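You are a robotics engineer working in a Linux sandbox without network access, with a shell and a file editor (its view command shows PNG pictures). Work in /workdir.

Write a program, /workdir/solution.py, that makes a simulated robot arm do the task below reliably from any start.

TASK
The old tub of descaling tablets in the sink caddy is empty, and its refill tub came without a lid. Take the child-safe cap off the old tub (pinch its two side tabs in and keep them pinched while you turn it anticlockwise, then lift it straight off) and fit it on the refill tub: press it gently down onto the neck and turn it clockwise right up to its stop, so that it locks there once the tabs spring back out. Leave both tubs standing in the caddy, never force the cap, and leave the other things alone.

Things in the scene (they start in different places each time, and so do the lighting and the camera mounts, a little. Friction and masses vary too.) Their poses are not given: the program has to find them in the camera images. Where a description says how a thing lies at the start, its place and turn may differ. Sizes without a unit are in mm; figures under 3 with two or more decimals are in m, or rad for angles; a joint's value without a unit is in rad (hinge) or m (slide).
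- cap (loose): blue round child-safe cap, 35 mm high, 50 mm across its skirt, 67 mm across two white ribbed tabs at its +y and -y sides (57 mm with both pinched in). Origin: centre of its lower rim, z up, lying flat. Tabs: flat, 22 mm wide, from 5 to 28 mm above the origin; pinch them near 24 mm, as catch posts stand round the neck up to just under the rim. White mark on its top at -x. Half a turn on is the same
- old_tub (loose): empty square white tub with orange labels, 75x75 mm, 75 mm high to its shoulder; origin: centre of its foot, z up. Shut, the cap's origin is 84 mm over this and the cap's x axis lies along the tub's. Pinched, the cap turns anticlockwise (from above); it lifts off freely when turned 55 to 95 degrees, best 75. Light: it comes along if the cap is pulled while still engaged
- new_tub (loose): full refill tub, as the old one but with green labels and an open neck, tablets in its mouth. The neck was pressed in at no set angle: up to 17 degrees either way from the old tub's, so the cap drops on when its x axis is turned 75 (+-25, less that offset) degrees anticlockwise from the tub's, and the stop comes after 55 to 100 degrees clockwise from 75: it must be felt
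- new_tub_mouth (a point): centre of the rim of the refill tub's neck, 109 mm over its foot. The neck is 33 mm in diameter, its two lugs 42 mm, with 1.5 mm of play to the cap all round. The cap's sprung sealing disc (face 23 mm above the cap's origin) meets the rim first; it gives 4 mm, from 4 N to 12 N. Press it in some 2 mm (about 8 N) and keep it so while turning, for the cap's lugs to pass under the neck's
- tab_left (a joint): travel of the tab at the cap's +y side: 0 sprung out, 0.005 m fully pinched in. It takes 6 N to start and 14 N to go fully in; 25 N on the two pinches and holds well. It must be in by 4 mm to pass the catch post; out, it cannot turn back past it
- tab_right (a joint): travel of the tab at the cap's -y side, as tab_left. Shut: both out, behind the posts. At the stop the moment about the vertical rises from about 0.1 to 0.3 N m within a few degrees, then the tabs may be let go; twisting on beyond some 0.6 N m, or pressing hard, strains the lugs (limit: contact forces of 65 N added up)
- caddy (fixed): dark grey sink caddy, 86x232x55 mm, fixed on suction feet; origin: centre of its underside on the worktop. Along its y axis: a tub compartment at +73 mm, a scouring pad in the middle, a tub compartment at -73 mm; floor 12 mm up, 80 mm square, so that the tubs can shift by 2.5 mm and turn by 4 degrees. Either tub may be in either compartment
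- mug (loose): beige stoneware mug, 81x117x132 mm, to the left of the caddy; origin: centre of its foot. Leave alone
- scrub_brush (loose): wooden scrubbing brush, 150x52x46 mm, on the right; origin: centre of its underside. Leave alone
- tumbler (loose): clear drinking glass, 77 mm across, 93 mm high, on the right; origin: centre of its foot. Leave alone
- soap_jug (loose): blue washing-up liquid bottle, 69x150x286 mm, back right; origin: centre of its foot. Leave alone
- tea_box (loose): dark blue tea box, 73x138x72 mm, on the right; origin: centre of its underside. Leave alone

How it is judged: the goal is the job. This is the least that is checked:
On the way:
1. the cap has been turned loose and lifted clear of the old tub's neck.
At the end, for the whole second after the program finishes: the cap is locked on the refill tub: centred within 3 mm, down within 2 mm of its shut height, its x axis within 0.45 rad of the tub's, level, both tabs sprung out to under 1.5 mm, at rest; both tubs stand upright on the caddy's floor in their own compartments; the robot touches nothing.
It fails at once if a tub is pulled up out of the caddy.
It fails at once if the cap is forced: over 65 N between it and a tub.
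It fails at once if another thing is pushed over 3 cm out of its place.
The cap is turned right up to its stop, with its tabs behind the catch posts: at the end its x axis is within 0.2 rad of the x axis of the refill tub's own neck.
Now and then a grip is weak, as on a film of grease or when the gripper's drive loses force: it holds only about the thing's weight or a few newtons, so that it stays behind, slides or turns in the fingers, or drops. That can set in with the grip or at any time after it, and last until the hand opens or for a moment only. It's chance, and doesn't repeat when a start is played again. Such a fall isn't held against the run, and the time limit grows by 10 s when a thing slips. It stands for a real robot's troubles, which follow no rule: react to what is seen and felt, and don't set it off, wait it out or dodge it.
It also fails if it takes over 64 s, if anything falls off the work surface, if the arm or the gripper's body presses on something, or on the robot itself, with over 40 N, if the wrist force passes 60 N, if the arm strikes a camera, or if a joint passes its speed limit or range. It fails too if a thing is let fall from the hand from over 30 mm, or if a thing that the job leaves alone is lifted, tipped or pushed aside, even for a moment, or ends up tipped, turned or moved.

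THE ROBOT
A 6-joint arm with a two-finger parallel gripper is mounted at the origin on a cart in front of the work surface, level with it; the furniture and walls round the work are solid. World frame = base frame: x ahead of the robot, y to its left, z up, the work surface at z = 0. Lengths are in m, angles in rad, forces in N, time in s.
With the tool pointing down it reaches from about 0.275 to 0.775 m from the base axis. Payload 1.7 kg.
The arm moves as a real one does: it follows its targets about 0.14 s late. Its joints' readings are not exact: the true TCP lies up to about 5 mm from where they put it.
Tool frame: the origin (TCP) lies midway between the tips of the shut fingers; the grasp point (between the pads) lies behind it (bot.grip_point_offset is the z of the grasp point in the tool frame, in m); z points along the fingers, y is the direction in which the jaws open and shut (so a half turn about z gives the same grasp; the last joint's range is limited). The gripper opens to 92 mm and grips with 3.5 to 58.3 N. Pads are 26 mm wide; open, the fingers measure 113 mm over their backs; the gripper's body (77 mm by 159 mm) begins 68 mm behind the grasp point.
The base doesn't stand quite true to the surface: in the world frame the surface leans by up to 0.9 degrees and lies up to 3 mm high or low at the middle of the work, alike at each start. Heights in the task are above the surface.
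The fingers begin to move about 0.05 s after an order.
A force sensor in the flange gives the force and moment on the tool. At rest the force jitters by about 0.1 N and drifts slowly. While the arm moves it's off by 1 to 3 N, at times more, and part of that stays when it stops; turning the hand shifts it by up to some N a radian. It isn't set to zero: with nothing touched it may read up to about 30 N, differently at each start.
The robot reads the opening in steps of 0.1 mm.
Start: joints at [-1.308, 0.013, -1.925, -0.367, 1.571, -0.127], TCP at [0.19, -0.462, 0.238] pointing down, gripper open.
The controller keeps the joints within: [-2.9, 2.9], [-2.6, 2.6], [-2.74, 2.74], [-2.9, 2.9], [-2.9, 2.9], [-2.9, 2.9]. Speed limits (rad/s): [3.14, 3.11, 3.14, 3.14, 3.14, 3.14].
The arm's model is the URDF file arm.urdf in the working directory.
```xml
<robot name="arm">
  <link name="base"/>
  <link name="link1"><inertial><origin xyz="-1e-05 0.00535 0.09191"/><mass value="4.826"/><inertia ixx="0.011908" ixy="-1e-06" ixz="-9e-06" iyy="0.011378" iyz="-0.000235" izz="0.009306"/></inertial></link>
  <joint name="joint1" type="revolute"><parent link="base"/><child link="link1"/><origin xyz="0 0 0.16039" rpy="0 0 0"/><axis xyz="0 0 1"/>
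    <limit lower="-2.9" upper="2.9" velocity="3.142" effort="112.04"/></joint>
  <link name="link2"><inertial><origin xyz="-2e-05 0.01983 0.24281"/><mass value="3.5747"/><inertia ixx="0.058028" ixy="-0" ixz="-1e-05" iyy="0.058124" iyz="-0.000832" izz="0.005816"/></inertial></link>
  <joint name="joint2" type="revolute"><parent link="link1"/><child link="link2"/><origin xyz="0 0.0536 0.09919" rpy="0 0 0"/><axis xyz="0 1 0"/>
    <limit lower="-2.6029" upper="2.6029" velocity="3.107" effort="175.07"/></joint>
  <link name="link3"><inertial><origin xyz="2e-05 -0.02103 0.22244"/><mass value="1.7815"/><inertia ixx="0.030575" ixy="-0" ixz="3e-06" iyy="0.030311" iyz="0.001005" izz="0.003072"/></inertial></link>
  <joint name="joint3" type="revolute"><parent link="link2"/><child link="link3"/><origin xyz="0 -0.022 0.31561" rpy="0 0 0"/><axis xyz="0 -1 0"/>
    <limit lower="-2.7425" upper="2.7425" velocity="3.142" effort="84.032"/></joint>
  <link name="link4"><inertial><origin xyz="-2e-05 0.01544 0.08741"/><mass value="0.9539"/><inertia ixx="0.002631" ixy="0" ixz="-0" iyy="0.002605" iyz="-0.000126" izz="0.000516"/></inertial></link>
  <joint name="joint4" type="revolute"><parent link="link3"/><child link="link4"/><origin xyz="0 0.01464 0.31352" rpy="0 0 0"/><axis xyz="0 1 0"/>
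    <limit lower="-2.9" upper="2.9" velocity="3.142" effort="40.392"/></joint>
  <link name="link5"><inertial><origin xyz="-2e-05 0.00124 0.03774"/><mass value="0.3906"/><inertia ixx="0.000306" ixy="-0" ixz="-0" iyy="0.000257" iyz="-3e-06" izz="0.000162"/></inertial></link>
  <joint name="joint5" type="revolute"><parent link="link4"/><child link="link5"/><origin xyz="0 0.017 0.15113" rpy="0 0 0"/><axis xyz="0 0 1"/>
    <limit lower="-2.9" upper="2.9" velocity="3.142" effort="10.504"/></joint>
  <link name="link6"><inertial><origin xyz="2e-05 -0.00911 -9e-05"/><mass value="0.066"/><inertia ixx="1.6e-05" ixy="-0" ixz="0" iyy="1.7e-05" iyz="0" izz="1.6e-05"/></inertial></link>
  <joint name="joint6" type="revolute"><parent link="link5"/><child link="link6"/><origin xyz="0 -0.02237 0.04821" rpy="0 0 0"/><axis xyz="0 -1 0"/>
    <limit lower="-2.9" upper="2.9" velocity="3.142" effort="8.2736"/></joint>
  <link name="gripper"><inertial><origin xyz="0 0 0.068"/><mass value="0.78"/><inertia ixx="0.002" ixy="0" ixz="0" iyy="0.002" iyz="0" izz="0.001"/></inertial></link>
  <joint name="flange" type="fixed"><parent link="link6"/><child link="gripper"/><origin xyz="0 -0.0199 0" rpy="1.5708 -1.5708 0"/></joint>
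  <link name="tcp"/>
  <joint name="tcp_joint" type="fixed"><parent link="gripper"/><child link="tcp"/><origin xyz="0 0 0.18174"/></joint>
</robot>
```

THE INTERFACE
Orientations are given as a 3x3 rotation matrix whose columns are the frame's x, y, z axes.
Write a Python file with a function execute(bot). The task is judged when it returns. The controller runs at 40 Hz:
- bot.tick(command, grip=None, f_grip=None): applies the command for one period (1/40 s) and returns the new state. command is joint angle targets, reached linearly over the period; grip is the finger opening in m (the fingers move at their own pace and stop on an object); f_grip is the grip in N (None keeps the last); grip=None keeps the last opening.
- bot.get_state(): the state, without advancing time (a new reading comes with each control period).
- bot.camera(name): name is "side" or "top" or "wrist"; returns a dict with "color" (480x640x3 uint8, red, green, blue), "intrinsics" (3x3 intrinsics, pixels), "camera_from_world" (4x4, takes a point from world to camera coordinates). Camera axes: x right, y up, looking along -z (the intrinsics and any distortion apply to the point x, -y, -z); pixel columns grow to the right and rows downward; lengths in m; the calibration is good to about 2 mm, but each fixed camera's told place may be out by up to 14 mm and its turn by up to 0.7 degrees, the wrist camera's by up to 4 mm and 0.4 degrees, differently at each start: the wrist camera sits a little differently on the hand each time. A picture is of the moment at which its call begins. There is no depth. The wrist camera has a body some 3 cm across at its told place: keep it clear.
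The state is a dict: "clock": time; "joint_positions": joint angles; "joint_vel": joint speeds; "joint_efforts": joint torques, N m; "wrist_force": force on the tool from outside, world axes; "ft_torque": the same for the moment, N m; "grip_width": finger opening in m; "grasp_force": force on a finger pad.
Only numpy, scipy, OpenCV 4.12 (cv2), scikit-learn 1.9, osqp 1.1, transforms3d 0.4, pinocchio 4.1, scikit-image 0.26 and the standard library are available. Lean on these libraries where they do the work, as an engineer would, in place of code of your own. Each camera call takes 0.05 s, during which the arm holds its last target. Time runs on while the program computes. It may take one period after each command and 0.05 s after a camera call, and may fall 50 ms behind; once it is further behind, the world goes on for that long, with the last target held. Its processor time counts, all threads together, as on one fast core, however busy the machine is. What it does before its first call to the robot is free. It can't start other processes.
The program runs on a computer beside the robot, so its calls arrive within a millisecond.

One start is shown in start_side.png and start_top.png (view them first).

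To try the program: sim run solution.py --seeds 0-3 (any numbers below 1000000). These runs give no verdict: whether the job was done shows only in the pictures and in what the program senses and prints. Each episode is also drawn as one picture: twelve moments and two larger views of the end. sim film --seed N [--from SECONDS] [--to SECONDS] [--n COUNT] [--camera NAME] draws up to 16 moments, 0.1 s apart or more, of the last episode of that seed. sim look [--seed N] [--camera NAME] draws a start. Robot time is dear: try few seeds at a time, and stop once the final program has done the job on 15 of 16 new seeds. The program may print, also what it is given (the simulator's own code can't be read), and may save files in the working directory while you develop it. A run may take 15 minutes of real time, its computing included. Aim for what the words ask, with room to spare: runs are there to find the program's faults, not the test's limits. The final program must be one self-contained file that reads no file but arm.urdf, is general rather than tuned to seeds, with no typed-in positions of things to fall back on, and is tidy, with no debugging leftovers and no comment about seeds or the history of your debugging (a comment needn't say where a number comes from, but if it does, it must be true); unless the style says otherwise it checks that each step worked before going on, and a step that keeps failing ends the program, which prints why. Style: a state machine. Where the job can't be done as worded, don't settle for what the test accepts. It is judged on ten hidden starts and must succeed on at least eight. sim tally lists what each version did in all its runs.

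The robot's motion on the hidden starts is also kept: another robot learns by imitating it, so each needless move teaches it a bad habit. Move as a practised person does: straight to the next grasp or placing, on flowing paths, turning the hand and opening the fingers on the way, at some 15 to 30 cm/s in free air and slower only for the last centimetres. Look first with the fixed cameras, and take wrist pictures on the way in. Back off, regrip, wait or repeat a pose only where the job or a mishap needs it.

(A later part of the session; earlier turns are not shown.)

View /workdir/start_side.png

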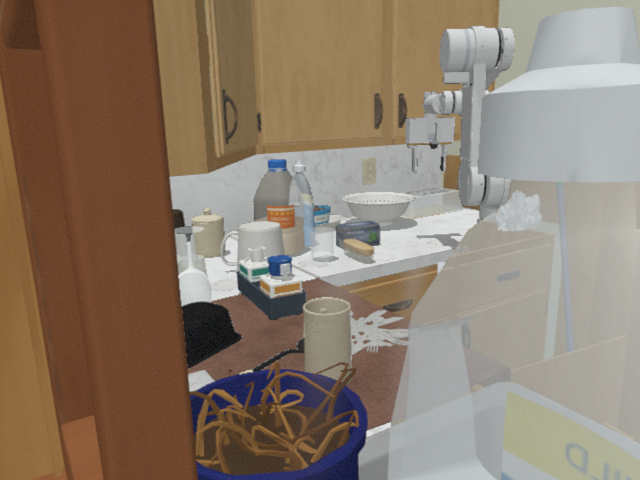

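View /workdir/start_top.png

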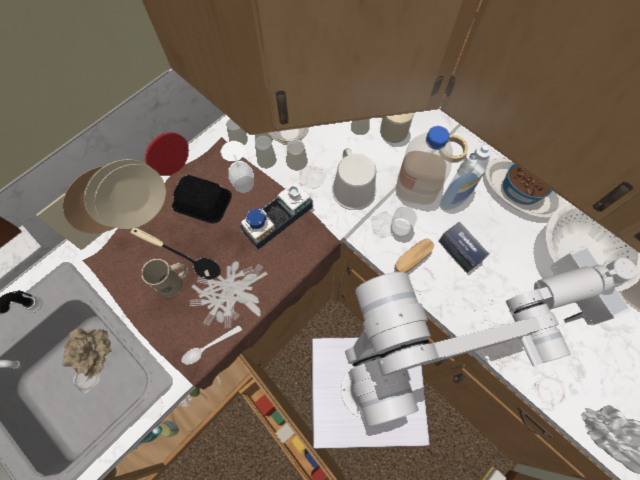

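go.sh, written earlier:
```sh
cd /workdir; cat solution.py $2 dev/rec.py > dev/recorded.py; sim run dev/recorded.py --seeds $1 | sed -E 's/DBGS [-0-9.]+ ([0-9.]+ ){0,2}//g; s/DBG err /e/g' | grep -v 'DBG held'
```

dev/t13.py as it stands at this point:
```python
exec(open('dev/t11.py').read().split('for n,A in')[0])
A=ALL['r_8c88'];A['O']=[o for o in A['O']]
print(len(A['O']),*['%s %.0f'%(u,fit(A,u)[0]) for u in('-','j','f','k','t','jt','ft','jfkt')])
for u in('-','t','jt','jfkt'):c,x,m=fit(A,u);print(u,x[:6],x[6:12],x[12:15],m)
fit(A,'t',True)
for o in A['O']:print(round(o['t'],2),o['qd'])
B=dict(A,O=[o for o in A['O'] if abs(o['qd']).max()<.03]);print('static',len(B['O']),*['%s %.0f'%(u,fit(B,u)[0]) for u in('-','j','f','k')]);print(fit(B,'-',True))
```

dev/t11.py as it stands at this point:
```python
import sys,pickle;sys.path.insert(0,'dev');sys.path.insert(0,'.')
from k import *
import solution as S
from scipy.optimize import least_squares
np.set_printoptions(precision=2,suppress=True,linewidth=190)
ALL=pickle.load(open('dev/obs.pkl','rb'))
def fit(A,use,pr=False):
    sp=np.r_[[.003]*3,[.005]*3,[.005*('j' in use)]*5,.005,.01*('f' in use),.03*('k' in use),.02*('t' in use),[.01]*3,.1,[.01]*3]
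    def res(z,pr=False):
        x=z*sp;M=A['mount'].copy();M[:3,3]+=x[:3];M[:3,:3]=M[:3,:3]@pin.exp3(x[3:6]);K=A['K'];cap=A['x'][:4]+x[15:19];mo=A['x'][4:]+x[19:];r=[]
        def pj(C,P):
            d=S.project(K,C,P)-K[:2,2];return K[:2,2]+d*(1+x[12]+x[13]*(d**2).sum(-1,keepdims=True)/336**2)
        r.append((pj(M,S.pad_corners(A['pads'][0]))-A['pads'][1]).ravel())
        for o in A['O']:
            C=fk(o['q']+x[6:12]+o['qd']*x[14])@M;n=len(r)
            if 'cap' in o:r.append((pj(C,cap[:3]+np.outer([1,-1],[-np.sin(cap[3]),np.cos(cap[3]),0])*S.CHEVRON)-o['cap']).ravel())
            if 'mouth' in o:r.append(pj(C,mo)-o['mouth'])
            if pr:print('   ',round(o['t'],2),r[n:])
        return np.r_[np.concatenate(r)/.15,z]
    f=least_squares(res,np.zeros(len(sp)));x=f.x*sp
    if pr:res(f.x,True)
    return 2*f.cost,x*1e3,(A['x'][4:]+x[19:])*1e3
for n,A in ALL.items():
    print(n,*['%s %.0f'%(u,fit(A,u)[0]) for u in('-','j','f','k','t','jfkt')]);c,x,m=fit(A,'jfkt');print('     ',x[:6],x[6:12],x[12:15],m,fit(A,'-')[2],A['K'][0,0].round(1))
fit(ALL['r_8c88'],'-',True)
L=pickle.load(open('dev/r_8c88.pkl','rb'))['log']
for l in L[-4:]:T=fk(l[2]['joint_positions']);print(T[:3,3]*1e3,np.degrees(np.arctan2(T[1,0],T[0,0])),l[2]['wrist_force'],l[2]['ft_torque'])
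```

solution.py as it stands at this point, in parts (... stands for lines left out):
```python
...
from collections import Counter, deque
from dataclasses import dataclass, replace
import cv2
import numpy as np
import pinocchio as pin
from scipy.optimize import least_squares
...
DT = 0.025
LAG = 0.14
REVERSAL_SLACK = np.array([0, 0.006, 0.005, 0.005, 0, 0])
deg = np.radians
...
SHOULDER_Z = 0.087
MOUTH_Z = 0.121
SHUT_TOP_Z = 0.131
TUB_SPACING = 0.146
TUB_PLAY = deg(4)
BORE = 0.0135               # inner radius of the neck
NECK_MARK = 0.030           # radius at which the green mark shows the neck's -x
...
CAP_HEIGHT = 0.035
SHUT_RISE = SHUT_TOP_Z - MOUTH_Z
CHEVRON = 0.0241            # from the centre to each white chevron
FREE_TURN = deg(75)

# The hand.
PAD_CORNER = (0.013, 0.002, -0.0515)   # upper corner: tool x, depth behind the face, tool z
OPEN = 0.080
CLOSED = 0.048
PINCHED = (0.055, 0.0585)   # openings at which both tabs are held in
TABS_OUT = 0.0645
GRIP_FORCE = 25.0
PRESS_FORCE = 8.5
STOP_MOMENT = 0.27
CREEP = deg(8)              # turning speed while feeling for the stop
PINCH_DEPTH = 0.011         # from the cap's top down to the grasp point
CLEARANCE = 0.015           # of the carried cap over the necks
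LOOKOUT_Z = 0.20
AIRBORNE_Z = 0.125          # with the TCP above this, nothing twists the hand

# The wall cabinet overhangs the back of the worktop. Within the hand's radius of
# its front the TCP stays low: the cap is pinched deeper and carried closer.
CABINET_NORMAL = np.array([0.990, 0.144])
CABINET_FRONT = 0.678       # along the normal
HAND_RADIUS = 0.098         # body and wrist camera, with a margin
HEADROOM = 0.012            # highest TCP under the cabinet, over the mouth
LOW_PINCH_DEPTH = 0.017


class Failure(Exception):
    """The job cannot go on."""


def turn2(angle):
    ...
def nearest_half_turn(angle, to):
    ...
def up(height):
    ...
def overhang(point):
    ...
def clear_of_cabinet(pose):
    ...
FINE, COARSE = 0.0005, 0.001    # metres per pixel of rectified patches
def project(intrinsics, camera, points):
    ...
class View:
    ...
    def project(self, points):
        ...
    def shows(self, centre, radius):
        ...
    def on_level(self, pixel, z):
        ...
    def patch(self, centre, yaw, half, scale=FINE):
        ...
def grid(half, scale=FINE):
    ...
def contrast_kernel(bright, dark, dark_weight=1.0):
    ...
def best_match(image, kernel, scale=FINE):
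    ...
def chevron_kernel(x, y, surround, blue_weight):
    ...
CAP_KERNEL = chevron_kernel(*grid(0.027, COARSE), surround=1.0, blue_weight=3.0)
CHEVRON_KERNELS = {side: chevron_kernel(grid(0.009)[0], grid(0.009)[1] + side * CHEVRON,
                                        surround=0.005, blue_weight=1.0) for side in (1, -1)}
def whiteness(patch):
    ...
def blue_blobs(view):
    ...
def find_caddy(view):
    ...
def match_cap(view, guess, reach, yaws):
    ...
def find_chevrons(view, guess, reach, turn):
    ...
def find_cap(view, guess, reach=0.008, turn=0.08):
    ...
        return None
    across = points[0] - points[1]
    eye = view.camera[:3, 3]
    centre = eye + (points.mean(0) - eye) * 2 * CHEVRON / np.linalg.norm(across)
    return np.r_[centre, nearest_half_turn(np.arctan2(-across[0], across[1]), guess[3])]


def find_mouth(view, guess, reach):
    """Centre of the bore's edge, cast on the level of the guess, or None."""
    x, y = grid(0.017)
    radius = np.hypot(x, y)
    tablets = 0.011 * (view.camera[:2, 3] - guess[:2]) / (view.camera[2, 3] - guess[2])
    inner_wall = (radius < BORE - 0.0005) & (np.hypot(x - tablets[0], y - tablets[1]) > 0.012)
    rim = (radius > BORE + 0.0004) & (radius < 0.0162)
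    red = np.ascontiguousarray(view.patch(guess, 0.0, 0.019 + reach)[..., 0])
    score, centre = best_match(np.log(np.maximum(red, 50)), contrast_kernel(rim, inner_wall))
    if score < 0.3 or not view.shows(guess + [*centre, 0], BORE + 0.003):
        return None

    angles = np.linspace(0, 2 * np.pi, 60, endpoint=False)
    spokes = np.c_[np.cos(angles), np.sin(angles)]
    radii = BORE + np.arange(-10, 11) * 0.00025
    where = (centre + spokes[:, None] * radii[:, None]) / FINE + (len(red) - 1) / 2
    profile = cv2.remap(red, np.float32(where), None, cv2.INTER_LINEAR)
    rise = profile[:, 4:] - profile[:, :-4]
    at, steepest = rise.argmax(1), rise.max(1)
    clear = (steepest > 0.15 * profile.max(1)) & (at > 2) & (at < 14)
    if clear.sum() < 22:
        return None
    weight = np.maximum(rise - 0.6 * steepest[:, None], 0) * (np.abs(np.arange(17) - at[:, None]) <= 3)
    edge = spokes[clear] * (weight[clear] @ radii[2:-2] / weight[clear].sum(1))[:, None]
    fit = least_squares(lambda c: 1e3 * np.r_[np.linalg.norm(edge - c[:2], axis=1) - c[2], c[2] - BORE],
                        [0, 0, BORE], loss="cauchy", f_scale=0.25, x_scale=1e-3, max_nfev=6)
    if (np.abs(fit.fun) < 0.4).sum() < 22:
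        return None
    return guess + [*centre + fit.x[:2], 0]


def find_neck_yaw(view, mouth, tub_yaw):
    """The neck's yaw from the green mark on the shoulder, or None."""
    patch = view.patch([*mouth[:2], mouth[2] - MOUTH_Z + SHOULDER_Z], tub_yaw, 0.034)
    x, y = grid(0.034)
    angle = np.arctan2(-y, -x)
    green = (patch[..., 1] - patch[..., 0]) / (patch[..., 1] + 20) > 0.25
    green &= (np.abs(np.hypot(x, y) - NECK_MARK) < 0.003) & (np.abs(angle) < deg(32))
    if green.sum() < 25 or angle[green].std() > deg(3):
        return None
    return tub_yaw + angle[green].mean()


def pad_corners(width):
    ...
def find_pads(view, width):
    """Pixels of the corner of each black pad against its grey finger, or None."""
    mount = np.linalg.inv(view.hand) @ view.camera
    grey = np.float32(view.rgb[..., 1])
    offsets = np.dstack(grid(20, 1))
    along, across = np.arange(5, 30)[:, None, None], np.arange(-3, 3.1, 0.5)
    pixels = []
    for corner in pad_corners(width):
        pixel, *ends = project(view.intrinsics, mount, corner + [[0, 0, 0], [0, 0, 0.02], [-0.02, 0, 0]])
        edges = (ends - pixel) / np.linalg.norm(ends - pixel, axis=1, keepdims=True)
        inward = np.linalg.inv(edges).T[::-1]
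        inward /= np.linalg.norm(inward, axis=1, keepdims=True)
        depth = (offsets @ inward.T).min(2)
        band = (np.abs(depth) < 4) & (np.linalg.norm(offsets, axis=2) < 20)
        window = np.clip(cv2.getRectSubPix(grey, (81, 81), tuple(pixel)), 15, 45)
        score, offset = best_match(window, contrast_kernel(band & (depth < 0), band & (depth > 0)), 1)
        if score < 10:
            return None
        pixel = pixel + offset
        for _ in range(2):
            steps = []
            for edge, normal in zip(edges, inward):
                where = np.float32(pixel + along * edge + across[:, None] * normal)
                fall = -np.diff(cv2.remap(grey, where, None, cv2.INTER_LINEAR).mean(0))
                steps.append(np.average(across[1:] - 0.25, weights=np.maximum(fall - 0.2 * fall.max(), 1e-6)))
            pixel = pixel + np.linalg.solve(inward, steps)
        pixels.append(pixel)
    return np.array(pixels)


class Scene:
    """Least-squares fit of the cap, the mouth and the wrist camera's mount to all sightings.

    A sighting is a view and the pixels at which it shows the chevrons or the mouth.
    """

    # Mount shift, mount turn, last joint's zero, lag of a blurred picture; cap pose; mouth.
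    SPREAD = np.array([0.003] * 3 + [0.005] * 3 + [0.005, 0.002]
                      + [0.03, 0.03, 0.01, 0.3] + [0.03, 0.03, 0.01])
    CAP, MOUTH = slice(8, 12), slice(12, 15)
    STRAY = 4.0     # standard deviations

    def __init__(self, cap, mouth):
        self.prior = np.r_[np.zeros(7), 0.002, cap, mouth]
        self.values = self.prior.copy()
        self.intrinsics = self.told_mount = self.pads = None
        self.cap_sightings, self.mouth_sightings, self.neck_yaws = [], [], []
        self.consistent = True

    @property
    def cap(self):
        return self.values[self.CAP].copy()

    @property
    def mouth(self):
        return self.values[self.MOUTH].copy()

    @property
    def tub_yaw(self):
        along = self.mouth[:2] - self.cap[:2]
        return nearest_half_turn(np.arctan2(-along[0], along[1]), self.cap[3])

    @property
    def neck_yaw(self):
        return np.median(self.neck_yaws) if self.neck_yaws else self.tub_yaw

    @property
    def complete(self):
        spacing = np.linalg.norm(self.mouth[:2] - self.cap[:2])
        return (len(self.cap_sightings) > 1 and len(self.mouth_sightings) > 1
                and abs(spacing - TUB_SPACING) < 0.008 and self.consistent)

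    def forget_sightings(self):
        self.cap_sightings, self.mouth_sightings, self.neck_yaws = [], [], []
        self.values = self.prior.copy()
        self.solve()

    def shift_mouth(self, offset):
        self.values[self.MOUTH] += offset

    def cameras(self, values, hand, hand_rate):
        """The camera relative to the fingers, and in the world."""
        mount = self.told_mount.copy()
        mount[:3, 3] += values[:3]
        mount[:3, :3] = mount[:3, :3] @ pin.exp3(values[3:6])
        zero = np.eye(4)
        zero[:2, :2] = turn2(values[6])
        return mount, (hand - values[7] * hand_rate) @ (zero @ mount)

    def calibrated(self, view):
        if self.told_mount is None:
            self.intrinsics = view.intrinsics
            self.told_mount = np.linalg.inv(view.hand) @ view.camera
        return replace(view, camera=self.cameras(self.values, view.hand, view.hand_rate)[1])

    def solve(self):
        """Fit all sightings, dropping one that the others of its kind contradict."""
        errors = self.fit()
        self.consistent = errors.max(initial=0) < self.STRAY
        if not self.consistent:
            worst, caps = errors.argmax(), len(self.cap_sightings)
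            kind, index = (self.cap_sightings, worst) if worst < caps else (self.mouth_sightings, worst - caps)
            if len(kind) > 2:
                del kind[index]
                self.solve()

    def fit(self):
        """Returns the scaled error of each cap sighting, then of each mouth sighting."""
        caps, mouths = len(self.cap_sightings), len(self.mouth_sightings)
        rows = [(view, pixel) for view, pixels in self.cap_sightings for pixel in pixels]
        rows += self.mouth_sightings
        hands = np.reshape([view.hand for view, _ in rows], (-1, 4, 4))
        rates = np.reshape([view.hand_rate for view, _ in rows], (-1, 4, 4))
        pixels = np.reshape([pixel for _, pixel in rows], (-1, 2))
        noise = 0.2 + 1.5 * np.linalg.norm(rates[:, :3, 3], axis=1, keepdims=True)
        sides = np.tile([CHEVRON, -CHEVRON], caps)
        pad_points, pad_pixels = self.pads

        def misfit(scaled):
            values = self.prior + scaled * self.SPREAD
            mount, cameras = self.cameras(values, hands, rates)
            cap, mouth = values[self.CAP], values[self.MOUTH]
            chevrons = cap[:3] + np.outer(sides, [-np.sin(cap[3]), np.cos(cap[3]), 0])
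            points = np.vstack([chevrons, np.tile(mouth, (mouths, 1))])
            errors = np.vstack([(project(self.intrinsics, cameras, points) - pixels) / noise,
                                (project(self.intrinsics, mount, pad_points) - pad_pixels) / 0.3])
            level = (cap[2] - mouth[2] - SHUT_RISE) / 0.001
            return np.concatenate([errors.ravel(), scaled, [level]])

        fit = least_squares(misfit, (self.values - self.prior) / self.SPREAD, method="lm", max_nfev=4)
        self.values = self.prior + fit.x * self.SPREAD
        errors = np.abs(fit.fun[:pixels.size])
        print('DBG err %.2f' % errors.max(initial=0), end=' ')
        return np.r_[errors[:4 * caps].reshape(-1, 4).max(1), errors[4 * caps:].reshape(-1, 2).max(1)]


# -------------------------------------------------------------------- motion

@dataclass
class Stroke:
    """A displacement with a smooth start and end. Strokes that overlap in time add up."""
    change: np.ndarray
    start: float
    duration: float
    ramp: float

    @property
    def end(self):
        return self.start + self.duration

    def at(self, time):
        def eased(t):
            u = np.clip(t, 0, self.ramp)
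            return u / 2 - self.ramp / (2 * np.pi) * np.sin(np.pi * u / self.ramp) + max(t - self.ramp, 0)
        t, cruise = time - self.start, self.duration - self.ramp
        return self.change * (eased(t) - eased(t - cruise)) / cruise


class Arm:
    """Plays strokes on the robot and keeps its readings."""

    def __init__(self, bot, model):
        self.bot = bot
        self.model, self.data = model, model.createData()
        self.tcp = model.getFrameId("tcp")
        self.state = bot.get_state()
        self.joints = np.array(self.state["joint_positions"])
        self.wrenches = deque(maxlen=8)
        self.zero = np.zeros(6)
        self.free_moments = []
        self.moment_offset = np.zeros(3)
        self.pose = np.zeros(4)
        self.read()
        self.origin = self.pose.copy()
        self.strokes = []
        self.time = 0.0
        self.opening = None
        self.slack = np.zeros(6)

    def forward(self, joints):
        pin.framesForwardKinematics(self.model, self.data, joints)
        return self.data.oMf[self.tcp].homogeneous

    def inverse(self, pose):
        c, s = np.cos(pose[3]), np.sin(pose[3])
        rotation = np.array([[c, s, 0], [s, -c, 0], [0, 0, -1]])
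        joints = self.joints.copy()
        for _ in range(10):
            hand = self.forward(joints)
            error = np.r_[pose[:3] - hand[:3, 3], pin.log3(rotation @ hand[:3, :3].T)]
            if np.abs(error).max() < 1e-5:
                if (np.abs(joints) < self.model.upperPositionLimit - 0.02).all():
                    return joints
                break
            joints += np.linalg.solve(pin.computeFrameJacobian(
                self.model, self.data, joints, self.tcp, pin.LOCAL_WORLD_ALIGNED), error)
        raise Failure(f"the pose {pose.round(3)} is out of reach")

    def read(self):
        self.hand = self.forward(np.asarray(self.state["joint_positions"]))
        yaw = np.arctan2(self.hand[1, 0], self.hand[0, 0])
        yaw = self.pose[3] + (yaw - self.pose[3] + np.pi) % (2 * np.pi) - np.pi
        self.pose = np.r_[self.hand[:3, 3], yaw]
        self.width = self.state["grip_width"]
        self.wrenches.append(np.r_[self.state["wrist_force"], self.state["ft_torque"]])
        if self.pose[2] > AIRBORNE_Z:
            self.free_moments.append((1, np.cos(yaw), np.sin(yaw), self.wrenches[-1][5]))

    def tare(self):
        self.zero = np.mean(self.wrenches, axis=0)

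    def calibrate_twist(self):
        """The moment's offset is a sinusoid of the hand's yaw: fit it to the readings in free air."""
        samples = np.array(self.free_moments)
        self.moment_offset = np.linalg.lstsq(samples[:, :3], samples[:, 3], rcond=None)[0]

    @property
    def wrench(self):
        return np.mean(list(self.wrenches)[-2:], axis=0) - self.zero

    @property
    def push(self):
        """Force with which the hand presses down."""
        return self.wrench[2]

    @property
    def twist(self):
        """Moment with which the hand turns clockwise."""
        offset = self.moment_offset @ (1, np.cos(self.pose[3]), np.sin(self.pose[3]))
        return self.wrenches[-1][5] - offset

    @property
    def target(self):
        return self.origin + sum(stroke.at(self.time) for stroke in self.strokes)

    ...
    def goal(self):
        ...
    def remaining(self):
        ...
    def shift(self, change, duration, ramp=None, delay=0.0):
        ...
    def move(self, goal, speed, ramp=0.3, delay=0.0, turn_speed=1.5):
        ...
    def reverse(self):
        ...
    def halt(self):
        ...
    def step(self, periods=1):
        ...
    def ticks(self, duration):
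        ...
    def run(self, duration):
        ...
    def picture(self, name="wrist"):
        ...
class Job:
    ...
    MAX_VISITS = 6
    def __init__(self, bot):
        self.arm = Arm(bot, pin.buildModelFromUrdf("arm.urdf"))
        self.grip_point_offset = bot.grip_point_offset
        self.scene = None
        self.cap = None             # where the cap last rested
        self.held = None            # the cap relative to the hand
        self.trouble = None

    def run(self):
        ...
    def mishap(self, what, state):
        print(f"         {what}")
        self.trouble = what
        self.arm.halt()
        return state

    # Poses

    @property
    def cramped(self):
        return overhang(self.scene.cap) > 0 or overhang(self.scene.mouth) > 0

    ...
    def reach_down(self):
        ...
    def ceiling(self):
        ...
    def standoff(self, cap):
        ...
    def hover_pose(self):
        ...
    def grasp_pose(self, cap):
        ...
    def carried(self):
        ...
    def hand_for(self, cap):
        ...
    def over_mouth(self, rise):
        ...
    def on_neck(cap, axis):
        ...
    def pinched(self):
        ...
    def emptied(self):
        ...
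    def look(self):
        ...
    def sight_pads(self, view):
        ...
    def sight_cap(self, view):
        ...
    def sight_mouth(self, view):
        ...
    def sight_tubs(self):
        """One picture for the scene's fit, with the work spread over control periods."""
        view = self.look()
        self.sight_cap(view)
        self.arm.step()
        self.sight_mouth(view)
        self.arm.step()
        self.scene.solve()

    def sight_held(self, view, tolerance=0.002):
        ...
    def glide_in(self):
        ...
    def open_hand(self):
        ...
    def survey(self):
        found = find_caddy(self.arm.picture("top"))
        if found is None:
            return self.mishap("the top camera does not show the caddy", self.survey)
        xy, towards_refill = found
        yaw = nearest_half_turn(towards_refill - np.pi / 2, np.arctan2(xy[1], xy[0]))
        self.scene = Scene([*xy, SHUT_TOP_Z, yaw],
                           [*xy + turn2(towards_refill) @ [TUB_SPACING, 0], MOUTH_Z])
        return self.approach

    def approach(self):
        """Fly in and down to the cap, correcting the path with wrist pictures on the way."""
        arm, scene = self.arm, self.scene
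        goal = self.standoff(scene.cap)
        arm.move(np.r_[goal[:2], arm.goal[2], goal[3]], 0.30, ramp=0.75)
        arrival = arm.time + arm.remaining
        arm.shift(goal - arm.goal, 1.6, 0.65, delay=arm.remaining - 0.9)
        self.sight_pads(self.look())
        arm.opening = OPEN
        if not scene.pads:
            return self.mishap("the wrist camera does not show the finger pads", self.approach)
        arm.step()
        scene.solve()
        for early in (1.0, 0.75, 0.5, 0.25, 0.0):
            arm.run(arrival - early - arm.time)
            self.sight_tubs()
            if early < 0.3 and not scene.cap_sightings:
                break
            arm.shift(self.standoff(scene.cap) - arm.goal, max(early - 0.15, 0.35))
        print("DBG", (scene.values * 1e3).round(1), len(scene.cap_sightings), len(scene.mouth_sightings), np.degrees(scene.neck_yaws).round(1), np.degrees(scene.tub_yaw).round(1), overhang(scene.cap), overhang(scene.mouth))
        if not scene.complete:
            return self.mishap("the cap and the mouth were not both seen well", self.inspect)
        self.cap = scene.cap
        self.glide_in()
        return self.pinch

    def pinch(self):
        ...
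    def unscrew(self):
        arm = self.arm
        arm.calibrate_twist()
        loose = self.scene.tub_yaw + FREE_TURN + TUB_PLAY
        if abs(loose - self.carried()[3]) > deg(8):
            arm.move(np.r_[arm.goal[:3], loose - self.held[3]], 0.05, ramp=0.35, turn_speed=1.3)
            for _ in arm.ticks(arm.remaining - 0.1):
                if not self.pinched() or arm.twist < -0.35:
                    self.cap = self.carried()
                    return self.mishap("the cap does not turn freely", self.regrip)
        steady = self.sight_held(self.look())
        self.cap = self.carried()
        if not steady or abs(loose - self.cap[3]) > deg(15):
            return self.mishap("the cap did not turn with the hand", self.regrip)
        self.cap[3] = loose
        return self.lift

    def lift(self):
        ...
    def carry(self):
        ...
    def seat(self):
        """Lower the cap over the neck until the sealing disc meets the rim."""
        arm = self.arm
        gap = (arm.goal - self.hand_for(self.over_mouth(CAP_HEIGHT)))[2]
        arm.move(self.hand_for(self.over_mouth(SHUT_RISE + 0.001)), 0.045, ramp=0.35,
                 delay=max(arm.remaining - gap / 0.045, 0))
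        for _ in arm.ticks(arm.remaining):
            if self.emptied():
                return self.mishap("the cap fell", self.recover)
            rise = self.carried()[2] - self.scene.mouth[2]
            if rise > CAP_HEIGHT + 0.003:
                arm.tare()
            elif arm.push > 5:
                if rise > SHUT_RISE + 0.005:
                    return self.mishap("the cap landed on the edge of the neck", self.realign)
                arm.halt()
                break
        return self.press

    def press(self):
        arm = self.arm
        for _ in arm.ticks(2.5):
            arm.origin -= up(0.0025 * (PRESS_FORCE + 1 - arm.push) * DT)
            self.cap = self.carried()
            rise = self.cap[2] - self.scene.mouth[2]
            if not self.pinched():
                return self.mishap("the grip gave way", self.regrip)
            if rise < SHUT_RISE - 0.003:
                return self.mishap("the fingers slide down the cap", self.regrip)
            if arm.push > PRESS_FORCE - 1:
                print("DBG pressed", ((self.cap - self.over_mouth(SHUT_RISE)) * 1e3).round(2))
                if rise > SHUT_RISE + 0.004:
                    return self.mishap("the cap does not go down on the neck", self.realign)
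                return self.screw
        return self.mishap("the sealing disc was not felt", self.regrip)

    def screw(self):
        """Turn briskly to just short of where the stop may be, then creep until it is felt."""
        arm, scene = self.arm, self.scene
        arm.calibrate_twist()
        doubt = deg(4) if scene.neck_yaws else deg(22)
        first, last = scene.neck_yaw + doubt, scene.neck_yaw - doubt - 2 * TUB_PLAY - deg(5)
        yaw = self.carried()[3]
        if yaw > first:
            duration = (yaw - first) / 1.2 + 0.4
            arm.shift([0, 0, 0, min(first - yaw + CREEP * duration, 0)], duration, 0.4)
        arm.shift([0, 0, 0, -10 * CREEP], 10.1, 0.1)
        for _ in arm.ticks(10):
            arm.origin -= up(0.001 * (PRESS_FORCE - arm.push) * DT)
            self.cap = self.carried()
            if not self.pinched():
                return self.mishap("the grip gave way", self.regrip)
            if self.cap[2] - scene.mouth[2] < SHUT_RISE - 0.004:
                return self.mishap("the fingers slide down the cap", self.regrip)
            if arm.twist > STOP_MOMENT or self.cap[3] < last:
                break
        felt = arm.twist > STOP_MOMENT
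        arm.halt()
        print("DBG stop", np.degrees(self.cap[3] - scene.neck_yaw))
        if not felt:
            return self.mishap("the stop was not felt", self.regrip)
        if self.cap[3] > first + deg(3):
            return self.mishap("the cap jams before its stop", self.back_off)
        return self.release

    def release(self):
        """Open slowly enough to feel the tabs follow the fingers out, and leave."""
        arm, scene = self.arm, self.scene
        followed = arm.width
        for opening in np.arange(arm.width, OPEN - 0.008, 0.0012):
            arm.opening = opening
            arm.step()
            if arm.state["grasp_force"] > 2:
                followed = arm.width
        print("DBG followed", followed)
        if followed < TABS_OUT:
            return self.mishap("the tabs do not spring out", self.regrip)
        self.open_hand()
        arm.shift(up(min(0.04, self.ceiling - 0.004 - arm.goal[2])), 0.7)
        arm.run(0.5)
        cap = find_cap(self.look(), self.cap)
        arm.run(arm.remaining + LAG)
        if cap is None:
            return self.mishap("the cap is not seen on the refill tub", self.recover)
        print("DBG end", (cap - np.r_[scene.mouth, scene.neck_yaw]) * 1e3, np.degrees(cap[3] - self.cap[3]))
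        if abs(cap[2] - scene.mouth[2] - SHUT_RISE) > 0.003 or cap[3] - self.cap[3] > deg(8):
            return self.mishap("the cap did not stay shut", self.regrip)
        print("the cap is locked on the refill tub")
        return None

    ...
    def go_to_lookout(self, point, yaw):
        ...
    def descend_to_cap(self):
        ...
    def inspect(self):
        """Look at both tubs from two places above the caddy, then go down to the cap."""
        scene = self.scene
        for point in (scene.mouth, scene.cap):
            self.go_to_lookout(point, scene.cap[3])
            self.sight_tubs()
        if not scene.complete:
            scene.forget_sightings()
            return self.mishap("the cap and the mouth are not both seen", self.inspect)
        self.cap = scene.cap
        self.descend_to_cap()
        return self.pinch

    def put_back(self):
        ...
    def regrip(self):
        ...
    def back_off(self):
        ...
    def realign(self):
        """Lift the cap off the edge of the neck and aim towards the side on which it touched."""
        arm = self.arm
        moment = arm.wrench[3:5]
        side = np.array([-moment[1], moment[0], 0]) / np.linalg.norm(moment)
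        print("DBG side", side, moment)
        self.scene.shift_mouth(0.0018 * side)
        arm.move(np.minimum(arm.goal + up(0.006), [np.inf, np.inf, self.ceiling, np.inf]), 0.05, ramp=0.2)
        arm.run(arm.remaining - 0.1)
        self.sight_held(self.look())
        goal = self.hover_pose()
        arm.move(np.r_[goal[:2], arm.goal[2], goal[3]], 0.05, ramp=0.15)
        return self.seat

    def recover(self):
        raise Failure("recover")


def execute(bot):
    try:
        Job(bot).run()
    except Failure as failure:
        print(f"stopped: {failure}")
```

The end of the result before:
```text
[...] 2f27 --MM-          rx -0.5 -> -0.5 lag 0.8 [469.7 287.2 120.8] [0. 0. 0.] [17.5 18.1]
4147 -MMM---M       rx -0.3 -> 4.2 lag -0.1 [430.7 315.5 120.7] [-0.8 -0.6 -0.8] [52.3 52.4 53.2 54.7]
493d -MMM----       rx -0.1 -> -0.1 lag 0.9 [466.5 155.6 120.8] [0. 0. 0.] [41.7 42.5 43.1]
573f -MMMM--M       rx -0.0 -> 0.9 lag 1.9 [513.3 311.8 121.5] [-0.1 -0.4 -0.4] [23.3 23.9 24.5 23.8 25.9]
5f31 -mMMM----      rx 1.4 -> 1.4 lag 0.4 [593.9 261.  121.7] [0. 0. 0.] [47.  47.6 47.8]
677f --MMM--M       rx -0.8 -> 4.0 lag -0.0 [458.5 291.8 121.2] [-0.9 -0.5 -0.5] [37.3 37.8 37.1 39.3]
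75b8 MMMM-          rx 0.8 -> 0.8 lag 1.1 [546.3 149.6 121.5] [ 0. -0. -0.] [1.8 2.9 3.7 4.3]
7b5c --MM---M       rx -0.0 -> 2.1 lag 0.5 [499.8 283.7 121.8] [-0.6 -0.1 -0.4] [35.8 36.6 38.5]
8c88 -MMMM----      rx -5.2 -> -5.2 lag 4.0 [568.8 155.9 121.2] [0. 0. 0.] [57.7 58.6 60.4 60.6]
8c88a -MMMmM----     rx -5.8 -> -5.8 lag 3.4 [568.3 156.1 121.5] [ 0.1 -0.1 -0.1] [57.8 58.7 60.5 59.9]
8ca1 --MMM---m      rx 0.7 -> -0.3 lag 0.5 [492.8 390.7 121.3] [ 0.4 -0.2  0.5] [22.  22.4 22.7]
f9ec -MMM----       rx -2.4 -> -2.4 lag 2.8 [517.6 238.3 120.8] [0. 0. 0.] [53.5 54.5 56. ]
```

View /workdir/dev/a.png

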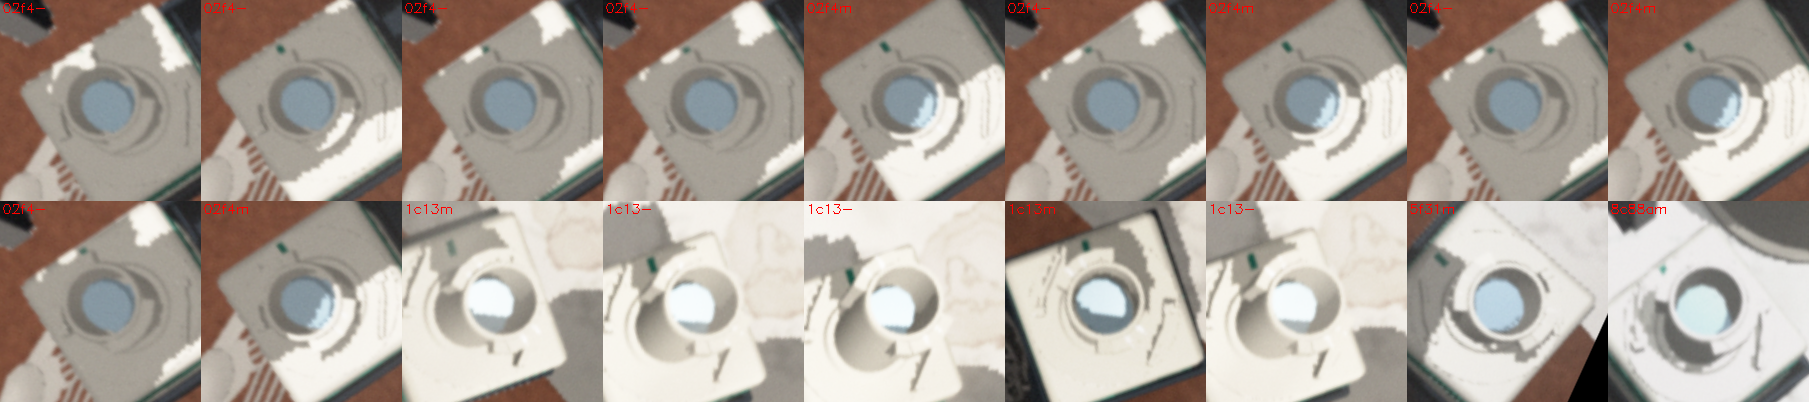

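```bash
cd /workdir; python - <<'E'
s=open('solution.py').read()
def rep(a,b):
    global s
    assert s.count(a)==1,(s.count(a),a);s=s.replace(a,b)
rep("if score < 0.3 or not view.shows(guess","if score < 0.1 or not view.shows(guess")
rep("steepest > 0.15 * profile.max(1)","steepest > 0.06 * profile.max(1)")
rep("+ 20) > 0.25","+ 20) > 0.16");rep("green.sum() < 25","green.sum() < 18")
open('solution.py','w').write(s)
E
python dev/bench.py; python dev/obs.py
cat > dev/t15.py <<'E'
exec(open('dev/t11.py').read().split('for n,A in')[0])
rich=[n for n in ALL if n.startswith('p1') or any('mouth' in o and o['t']>4 for o in ALL[n]['O'])]
for n in rich:
    A=ALL[n];A['O']=[o for o in A['O'] if abs(o['qd']).max()<.7];c,x,m=fit(A,'t');print(n,'%.0f'%c,x[[0,1,2,3,4,5,11,14]])
E
python dev/t15.py
```

```text
02f4 -MMMmMmMmMmMmMmM rx 2.6 -> 1.6 lag 1.3 [408.1 308.7 121.1] [0.5 0.  0.2] [50.9 51.4 51.8 53.3 53.  53.  53.2 53.  53.1]
12dc --MMM-M-       rx 1.1 -> 4.5 lag 0.4 [478.  303.5 121.7] [-0.5 -0.   0.6] [31.5 31.9 31.4 33.9]
1c13 --mMMMM----    rx 1.8 -> 5.7 lag -0.1 [586.  234.2 122.3] [ 0.5 -1.9 -1.4] [75.5 75.7 75.  76. ]
2f27 --MM-          rx -0.5 -> -0.5 lag 0.9 [469.7 287.2 120.8] [0. 0. 0.] [17.5 18.1]
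4147 -MMM---M       rx -0.2 -> 4.4 lag -0.1 [430.7 315.5 120.8] [-0.8 -0.6 -0.8] [52.3 52.6 52.9 54.6]
493d -MMM----       rx -0.1 -> -0.1 lag 0.9 [466.5 155.6 120.8] [0. 0. 0.] [41.9 42.6 43.2]
573f -MMMM--M       rx 0.0 -> 1.0 lag 2.0 [513.3 311.8 121.5] [-0.2 -0.4 -0.4] [23.4 24.  24.6 23.9 26. ]
5f31 -MMMM---m      rx 1.3 -> 3.3 lag 0.6 [594.3 261.1 121.7] [-0.4 -0.2 -0.1] [46.7 47.3 47.5 47.8]
677f --MMM--M       rx -0.7 -> 3.9 lag -0.0 [458.5 291.8 121.3] [-0.8 -0.5 -0.6] [37.2 37.8 37.  39.2]
75b8 MMMM-          rx 0.8 -> 0.8 lag 1.2 [546.3 149.5 121.5] [-0.  0.  0.] [1.8 2.9 3.9 4.3]
7b5c --MM---M       rx -0.0 -> 2.4 lag 0.5 [499.9 283.7 121.8] [-0.6 -0.1 -0.5] [36.1 36.9 38.3]
8c88 -MMMM----      rx -1.9 -> -1.9 lag 3.3 [568.6 156.8 121.5] [ 0. -0. -0.] [59.9 59.7 60.3 60.7]
8c88a -MMMmM----     rx -1.1 -> -1.5 lag 3.3 [568.7 156.5 121.3] [0.1 0.1 0. ] [59.6 60.1 60.5 59.9]
8ca1 --MMM---M      rx 0.7 -> -0.2 lag 0.4 [492.8 390.7 121.3] [ 0.4 -0.2  0.4] [22.  22.4 22.8 24. ]
f9ec -MMM----       rx -1.0 -> -1.0 lag 2.7 [517.5 238.7 120.8] [-0. -0.  0.] [53.9 56.3 56.1]
p1_120 16 [ 2.25 -2.1   0.07  4.22 -1.63  1.71 -0.33  0.39]
p1_286 27 [ 0.16 -1.7   1.71  5.05  0.89  2.75 -0.2   0.18]
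p1_312 40 [-2.18 -1.29 -2.39  1.89  2.53  4.9  -3.79  0.73]
r_02f4 35 [ 1.92  2.85 -0.21  1.14  5.01 -5.3  -6.98 -0.69]
r_12dc 4 [ 2.42 -2.3   0.21  2.57 -2.79  1.47  1.26  1.52]
r_1c13 20 [ 0.69  0.71 -4.93  8.4   0.23 -2.01 -7.38  0.03]
r_4147 10 [ 0.44  1.34 -0.08  3.77  5.4  -4.18 -3.64  1.37]
r_573f 7 [ 3.14 -0.38 -1.4   2.46  5.91  2.69 -4.96 -2.69]
r_5f31 6 [ 1.83 -1.69 -0.38  3.74 -0.36  3.38 -2.42 -0.31]
r_677f 7 [-0.37 -0.21 -3.89  2.78  2.46 -1.91 -1.66  1.15]
r_7b5c 3 [ 0.51 -0.61  0.79  0.71  1.06 -0.01 -2.26  1.44]
r_8c88a 17 [ 0.95 -1.17  0.45 -2.29  7.    0.95 -3.76 -3.95]
r_8ca1 3 [ 1.25  1.44 -0.3  -1.32  2.91 -2.65 -4.51  2.07]
```

```bash
cd /workdir; python - <<'E'
s=open('solution.py').read()
def rep(a,b):
    global s
    assert s.count(a)==1,(s.count(a),a);s=s.replace(a,b)
def between(a,b,new):
    global s
    i=s.index(a);j=s.index(b,i);s=s[:i]+new+s[j:]
rep("[0.003] * 3 + [0.005] * 3 + [0.005, 0.002]","[0.003] * 3 + [0.003] * 3 + [0.003, 0.002]")
rep("    CAP, MOUTH =","    TYPICAL = np.array([0, 0, 0, 0.003, 0.002, 0, -0.003, 0.001])\n    CAP, MOUTH =")
rep("np.r_[np.zeros(7), 0.002, cap, mouth]","np.r_[self.TYPICAL, cap, mouth]")
rep("HEADROOM = 0.012","HEADROOM = 0.011");rep("LOW_PINCH_DEPTH = 0.017","LOW_PINCH_DEPTH = 0.018")
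rep("# with the TCP above this, nothing twists the hand","# with the TCP above this, the hand is in free air")
rep("OPEN = 0.080\n","SENSOR_LEVER = 0.185        # from the force sensor down to the held cap\nOPEN = 0.080\n")
rep("        self.zero = np.zeros(6)\n        self.free_moments = []\n        self.moment_offset = np.zeros(3)\n","        self.push_zero = 0.0\n        self.offset_gram, self.offset_sums = np.diag([1e-9, 1e-3, 1e-3]), np.zeros((3, 6))\n")
between('        self.wrenches.append(np.r_','    @property\n    def target','''
        # In the tool frame the sensor's offset is a sinusoid of the yaw, learnt in free air.
        axes = self.hand[:3, :3]
        reading = (np.array([self.state["wrist_force"], self.state["ft_torque"]]) @ axes).ravel()
        basis = np.array([1, np.cos(yaw), np.sin(yaw)])
        if self.pose[2] > AIRBORNE_Z:
            self.offset_gram += np.outer(basis, basis)
            self.offset_sums += np.outer(basis, reading)
        reading -= basis @ np.linalg.solve(self.offset_gram, self.offset_sums)
        self.wrenches.append((reading.reshape(2, 3) @ axes.T).ravel())

    def tare(self):
        self.push_zero = np.mean(self.wrenches, axis=0)[2]

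    @property
    def push(self):
        """Force with which the hand presses down."""
        return (self.wrenches[-1][2] + self.wrenches[-2][2]) / 2 - self.push_zero

    @property
    def twist(self):
        """Moment with which the hand turns clockwise."""
        return self.wrenches[-1][5]

    @property
    def side_force(self):
        """Level force on the held cap, from the moments, which are less noisy than the forces."""
        return np.array([-self.wrenches[-1][4], self.wrenches[-1][3]]) / SENSOR_LEVER

    def comply(self, press_gain=0.0):
        """For one period, give way to side forces and steer the push towards PRESS_FORCE."""
        side = self.side_force
        excess = side * max(1 - 1.5 / (np.linalg.norm(side) + 1e-9), 0)
        self.origin = self.origin + DT * np.r_[0.0005 * excess, press_gain * (self.push - PRESS_FORCE), 0]

''')
s=s.replace("        arm.calibrate_twist()\n","")
rep("            arm.origin -= up(0.0025 * (PRESS_FORCE + 1 - arm.push) * DT)\n","            arm.comply(press_gain=0.003)\n")
rep("            arm.origin -= up(0.001 * (PRESS_FORCE - arm.push) * DT)\n","            arm.comply(press_gain=0.001)\n")
rep("PRESS_FORCE = 8.5","PRESS_FORCE = 9.0");rep("if arm.push > PRESS_FORCE - 1:","if arm.push > PRESS_FORCE - 1.3:")
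rep('''                arm.halt()
                break
        return self.press
''','''                arm.halt()
                break
            else:
                arm.comply()
        return self.press
''')
rep('''        moment = arm.wrench[3:5]
        side = np.array([-moment[1], moment[0], 0]) / np.linalg.norm(moment)
        print("DBG side", side, moment)
        self.scene.shift_mouth(0.0018 * side)
''','''        print("DBG side", arm.side_force)
        self.scene.shift_mouth(np.r_[0.002 * arm.side_force / np.linalg.norm(arm.side_force), 0])
''')
rep('''        arm.shift(up(min(0.04, self.ceiling - 0.004 - arm.goal[2])), 0.7)
''','''        arm.shift([*turn2(arm.goal[3]) @ [-0.025, 0], 0.015, 0] if overhang(self.cap) else up(0.04), 0.7)
''')
rep('''        return overhang(self.scene.cap) > 0 or overhang(self.scene.mouth) > 0
''','''        return any(overhang(point) for point in (self.scene.cap, self.scene.mouth, self.cap))
''')
rep("        return self.approach\n","        self.cap = self.scene.cap\n        return self.approach\n")
rep('''            self.sight_tubs()
            if early''','''            self.sight_tubs()
            if early''')
rep('''        self.arm.step()
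        self.scene.solve()

    def sight_held''','''        self.arm.step()
        self.scene.solve()
        self.cap = self.scene.cap

    def sight_held''')
rep('''self.inspect)
        self.cap = scene.cap
        self.glide_in()''','''self.inspect)
        self.glide_in()''')
rep('''self.inspect)
        self.cap = scene.cap
        self.descend_to_cap()''','''self.inspect)
        self.descend_to_cap()''')
rep('''def find_mouth(view''','''def search_cap(view, yaw):
    """Pose of the upright cap wherever it is in a wrist picture, within a quarter turn of `yaw`."""
    yaws = yaw + np.arange(-np.pi / 2, np.pi / 2, 0.1)
    fits = [match_cap(view, view.on_level(pixel, z), 0.015, yaws)
            for pixel, area in blue_blobs(view) if area > 1200
            for z in np.linspace(CAP_HEIGHT, SHUT_TOP_Z, 6)]
    cap = max(fits, key=lambda fit: fit[0])[1] if fits else None
    for _ in range(2):
        cap = cap if cap is None else find_cap(view, cap)
    return cap


def find_mouth(view''')
rep('''        found = find_caddy(self.arm.picture("top"))
''','''        self.first_view = self.arm.picture("top")
        found = find_caddy(self.first_view)
''')
rep("        self.scene = None\n","        self.first_view = self.scene = None\n")
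between("    def recover(self)","\n\ndef execute",'''    def recover(self):
        """Look for the cap round the caddy, then wherever the top camera shows new blue."""
        arm, scene = self.arm, self.scene
        middle = (scene.cap[:2] + scene.mouth[:2]) / 2
        yaw = min(scene.tub_yaw + FREE_TURN / 2, np.arctan2(middle[1], middle[0]) + deg(60))
        self.open_hand()
        self.go_to_lookout(middle, yaw)
        cap = search_cap(self.look(), yaw)
        if cap is None:
            view = arm.picture("top")
            known = [pixel for pixel, _ in blue_blobs(self.first_view)]
            for pixel, area in blue_blobs(view):
                if cap is None and area > 100 and np.linalg.norm(known - pixel, axis=1).min() > 10:
                    self.go_to_lookout(view.on_level(pixel, CAP_HEIGHT), yaw)
                    cap = search_cap(self.look(), yaw)
        if cap is None:
            raise Failure("the cap is nowhere to be seen lying upright")
        print("DBG found", cap * 1e3)
        self.cap = cap
        self.descend_to_cap()
        return self.pinch
''')
open('solution.py','w').write(s)
E
cat > dev/f_drop.py <<'E'

import os as _o
_S={}
_c=Job.carry
def _carry(self):
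    _S.setdefault('t',self.arm.state['clock']);return _c(self)
Job.carry=_carry
def FAULT(r,q,g,f):
    t=r.b.get_state()['clock']
    if 't' in _S and _S['t']+DROP<t<_S['t']+DROP+.2: g=.08
    return q,g,f
E
(cat dev/f_drop.py; echo DROP=0.6) > dev/f.py; sh dev/go.sh 11-12 dev/f.py;  (cat dev/f_drop.py; echo DROP=0.35) > dev/f.py; sh dev/go.sh 13 dev/f.py;(cat dev/f_drop.py; echo DROP=0.85) > dev/f.py; sh dev/go.sh 15 dev/f.py
```

```text
seed 11: ran (15.91 s, 0.91 s of it while the program computed)
  peaks (forces smoothed over 0.04 s; joint_speed as a share of its limit): {'wrist_N': 7.2, 'joint_speed': 0.5}
  printed:
     0.00 s  survey
     0.00 s  approach
    e0.00 e0.00 e0.00 e0.51 e3.30 e3.45 DBG [  3.3  -1.4  -2.2   2.6   2.6   2.4  -2.    5.4 419.  333.7 131.1 658.4 510.5 218.2 121.1] 3 1 [40.2] 38.4 0.0 0.0
             the cap and the mouth were not both seen well
     3.67 s  inspect
    e3.49 e3.12  6.50 s  pinch
     8.07 s  unscrew
     9.47 s  lift
    10.15 s  _carry
    e3.12 DBG [  3.2  -1.   -2.3   2.9   5.4   2.6  -4.3   8.9 418.5 333.3 131.1 649.5 510.2 219.2 122.3] 3 [40.2 38.9 40.1]
    10.80 s  seat
             the cap fell
    11.15 s  recover
    stopped: the cap is nowhere to be seen lying upright
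    gaps [(12.9, 0.375)]
    dev/r_0940.pkl
    Mz range -0.04 0.02
    highest TCP under cabinet [0.0, 0.0]
seed 12: ran (11.73 s, 0.53 s of it while the program computed)
  peaks (forces smoothed over 0.04 s; joint_speed as a share of its limit): {'wrist_N': 7.08, 'joint_speed': 0.41}
  printed:
     0.00 s  survey
     0.00 s  approach
    e0.00 e0.05 e0.28 e0.34 e0.32 e0.35 DBG [ -0.8  -0.2   1.4   2.9   1.7   1.6  -4.1  -0.2 485.4 191.6 132.1 795.5 380.1 290.2 121.9] 5 4 [59.4 59.2 59.4 59.2] 46.9 0.0 0.0
     3.33 s  pinch
     4.17 s  unscrew
     5.58 s  lift
     6.22 s  _carry
    e0.52 DBG [ -0.7  -0.3   1.4   2.2   0.6   1.7  -3.8  -0.2 485.4 191.4 131.8 795.4 380.  290.  121.6] 5 [59.4 59.2 59.4 59.2 60.8]
     6.88 s  seat
             the cap fell
     7.22 s  recover
    stopped: the cap is nowhere to be seen lying upright
    gaps [(9.04, 0.317)]
    dev/r_23cf.pkl
    Mz range -0.04 0.03
    highest TCP under cabinet [0.0, 0.0]
seed 11 drawn, picture: /workdir/pics/film_24_11.png
seed 12 drawn, picture: /workdir/pics/film_24_12.png
2 run
seed 13: ran (9.97 s, 0.22 s of it while the program computed)
  peaks (forces smoothed over 0.04 s; joint_speed as a share of its limit): {'wrist_N': 7.12, 'joint_speed': 0.41}
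  printed:
     0.00 s  survey
     0.00 s  approach
    e0.00 e0.01 e0.17 e0.25 e0.31 e0.45 DBG [  0.5  -2.    0.7   2.9   4.8   4.1  -3.2  -0.1 498.9 197.1 131.7 565.1 417.3 317.4 121.4] 5 4 [19.3 19.6 20.1 20. ] 34.1 0.0 0.0
     3.40 s  pinch
     4.25 s  unscrew
     5.65 s  lift
     6.30 s  _carry
    e0.61 DBG [  0.7  -2.    0.9   1.1   4.8   4.1  -3.3   0.6 498.6 196.8 131.4 564.9 416.6 317.6 120.7] 5 [19.3 19.6 20.1 20.  21.1]
     6.95 s  seat
             the cap fell
     7.10 s  recover
    stopped: the cap is nowhere to be seen lying upright
    gaps []
    dev/r_f5b0.pkl
    Mz range -0.06 0.02
    highest TCP under cabinet [0.0, 0.0]
seed 13 drawn, picture: /workdir/pics/film_25_13.png
1 run
seed 15: ran (32.89 s, 0.24 s of it while the program computed)
  peaks (forces smoothed over 0.04 s; joint_speed as a share of its limit): {'wrist_N': 17.85, 'joint_speed': 0.52}
  printed:
     0.00 s  survey
     0.00 s  approach
    e0.00 e0.00 e0.00 e0.00 e0.14 e2.27 DBG [ -0.3   2.9   1.5   2.3  -0.6  -3.3  -2.9   4.8 412.2 314.4 131.2 370.4 464.2 180.4 121.2] 2 1 [15.6] 21.2 0.0 0.0
             the cap and the mouth were not both seen well
     3.65 s  inspect
    e2.09 e2.09  6.47 s  pinch
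     8.05 s  unscrew
     9.45 s  lift
    10.10 s  _carry
    e2.09 DBG [ -0.1   2.9   1.7   0.6  -0.   -2.5  -6.4   9.8 411.5 313.6 130.8 369.4 464.3 179.3 121.1] 3 [15.6 13.2 14.7]
    10.75 s  seat
             the cap fell
    11.35 s  recover
    DBG found [ 466.0145554   187.32205854  134.48375315 1617.74505149]
    12.62 s  pinch
    14.57 s  press
    DBG pressed [ 3.23  8.31  2.57 64.58]
    14.84 s  screw
    DBG stop -9.533232752754218
    18.22 s  release
    DBG followed 0.06778200000000001
    DBG end [   6.65446447    1.55613187   14.99422287 -136.41286816] 1.7173511358059992
             the cap did not stay shut
    19.47 s  regrip
    DBG regrip [-0.4  0.7  1.8 28.2]
    19.77 s  pinch
    20.82 s  press
    DBG pressed [    7.56     1.49     4.22 -1441.91]
             the cap does not go down on the neck
    21.09 s  realign
    DBG side [-7.27516342 -1.51667307]
    21.42 s  seat
             the cap landed on the edge of the neck
    23.47 s  realign
    DBG side [2.53599155 8.47300807]
    23.79 s  seat
             the cap landed on the edge of the neck
    24.99 s  realign
    DBG side [2.55477869 8.88826291]
    25.32 s  seat
    26.59 s  press
    DBG pressed [2.3  3.21 3.08 1.38]
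    26.99 s  screw
    DBG stop 46.17657156362333
             the cap jams before its stop
    27.74 s  back_off
    28.24 s  press
    DBG pressed [   4.77    3.36    2.4  -294.46]
    28.57 s  screw
    DBG stop 47.17767083129869
             the cap jams before its stop
    29.04 s  back_off
    29.54 s  press
    DBG pressed [   5.37    3.62    2.17 -301.48]
    29.57 s  screw
    DBG stop 46.66987047367512
             the cap jams before its stop
    30.07 s  back_off
    30.57 s  press
    DBG pressed [   5.55    3.65    2.35 -310.24]
    30.59 s  screw
    DBG stop 46.179333639329876
             the cap jams before its stop
    31.09 s  back_off
    stopped: press keeps failing: the cap jams before its stop
    gaps [(12.94, 0.317)]
    dev/r_a9bb.pkl
    Mz range -0.11 0.40
    highest TCP under cabinet [0.0, 0.0]
seed 15 drawn, picture: /workdir/pics/film_26_15.png
1 run
```

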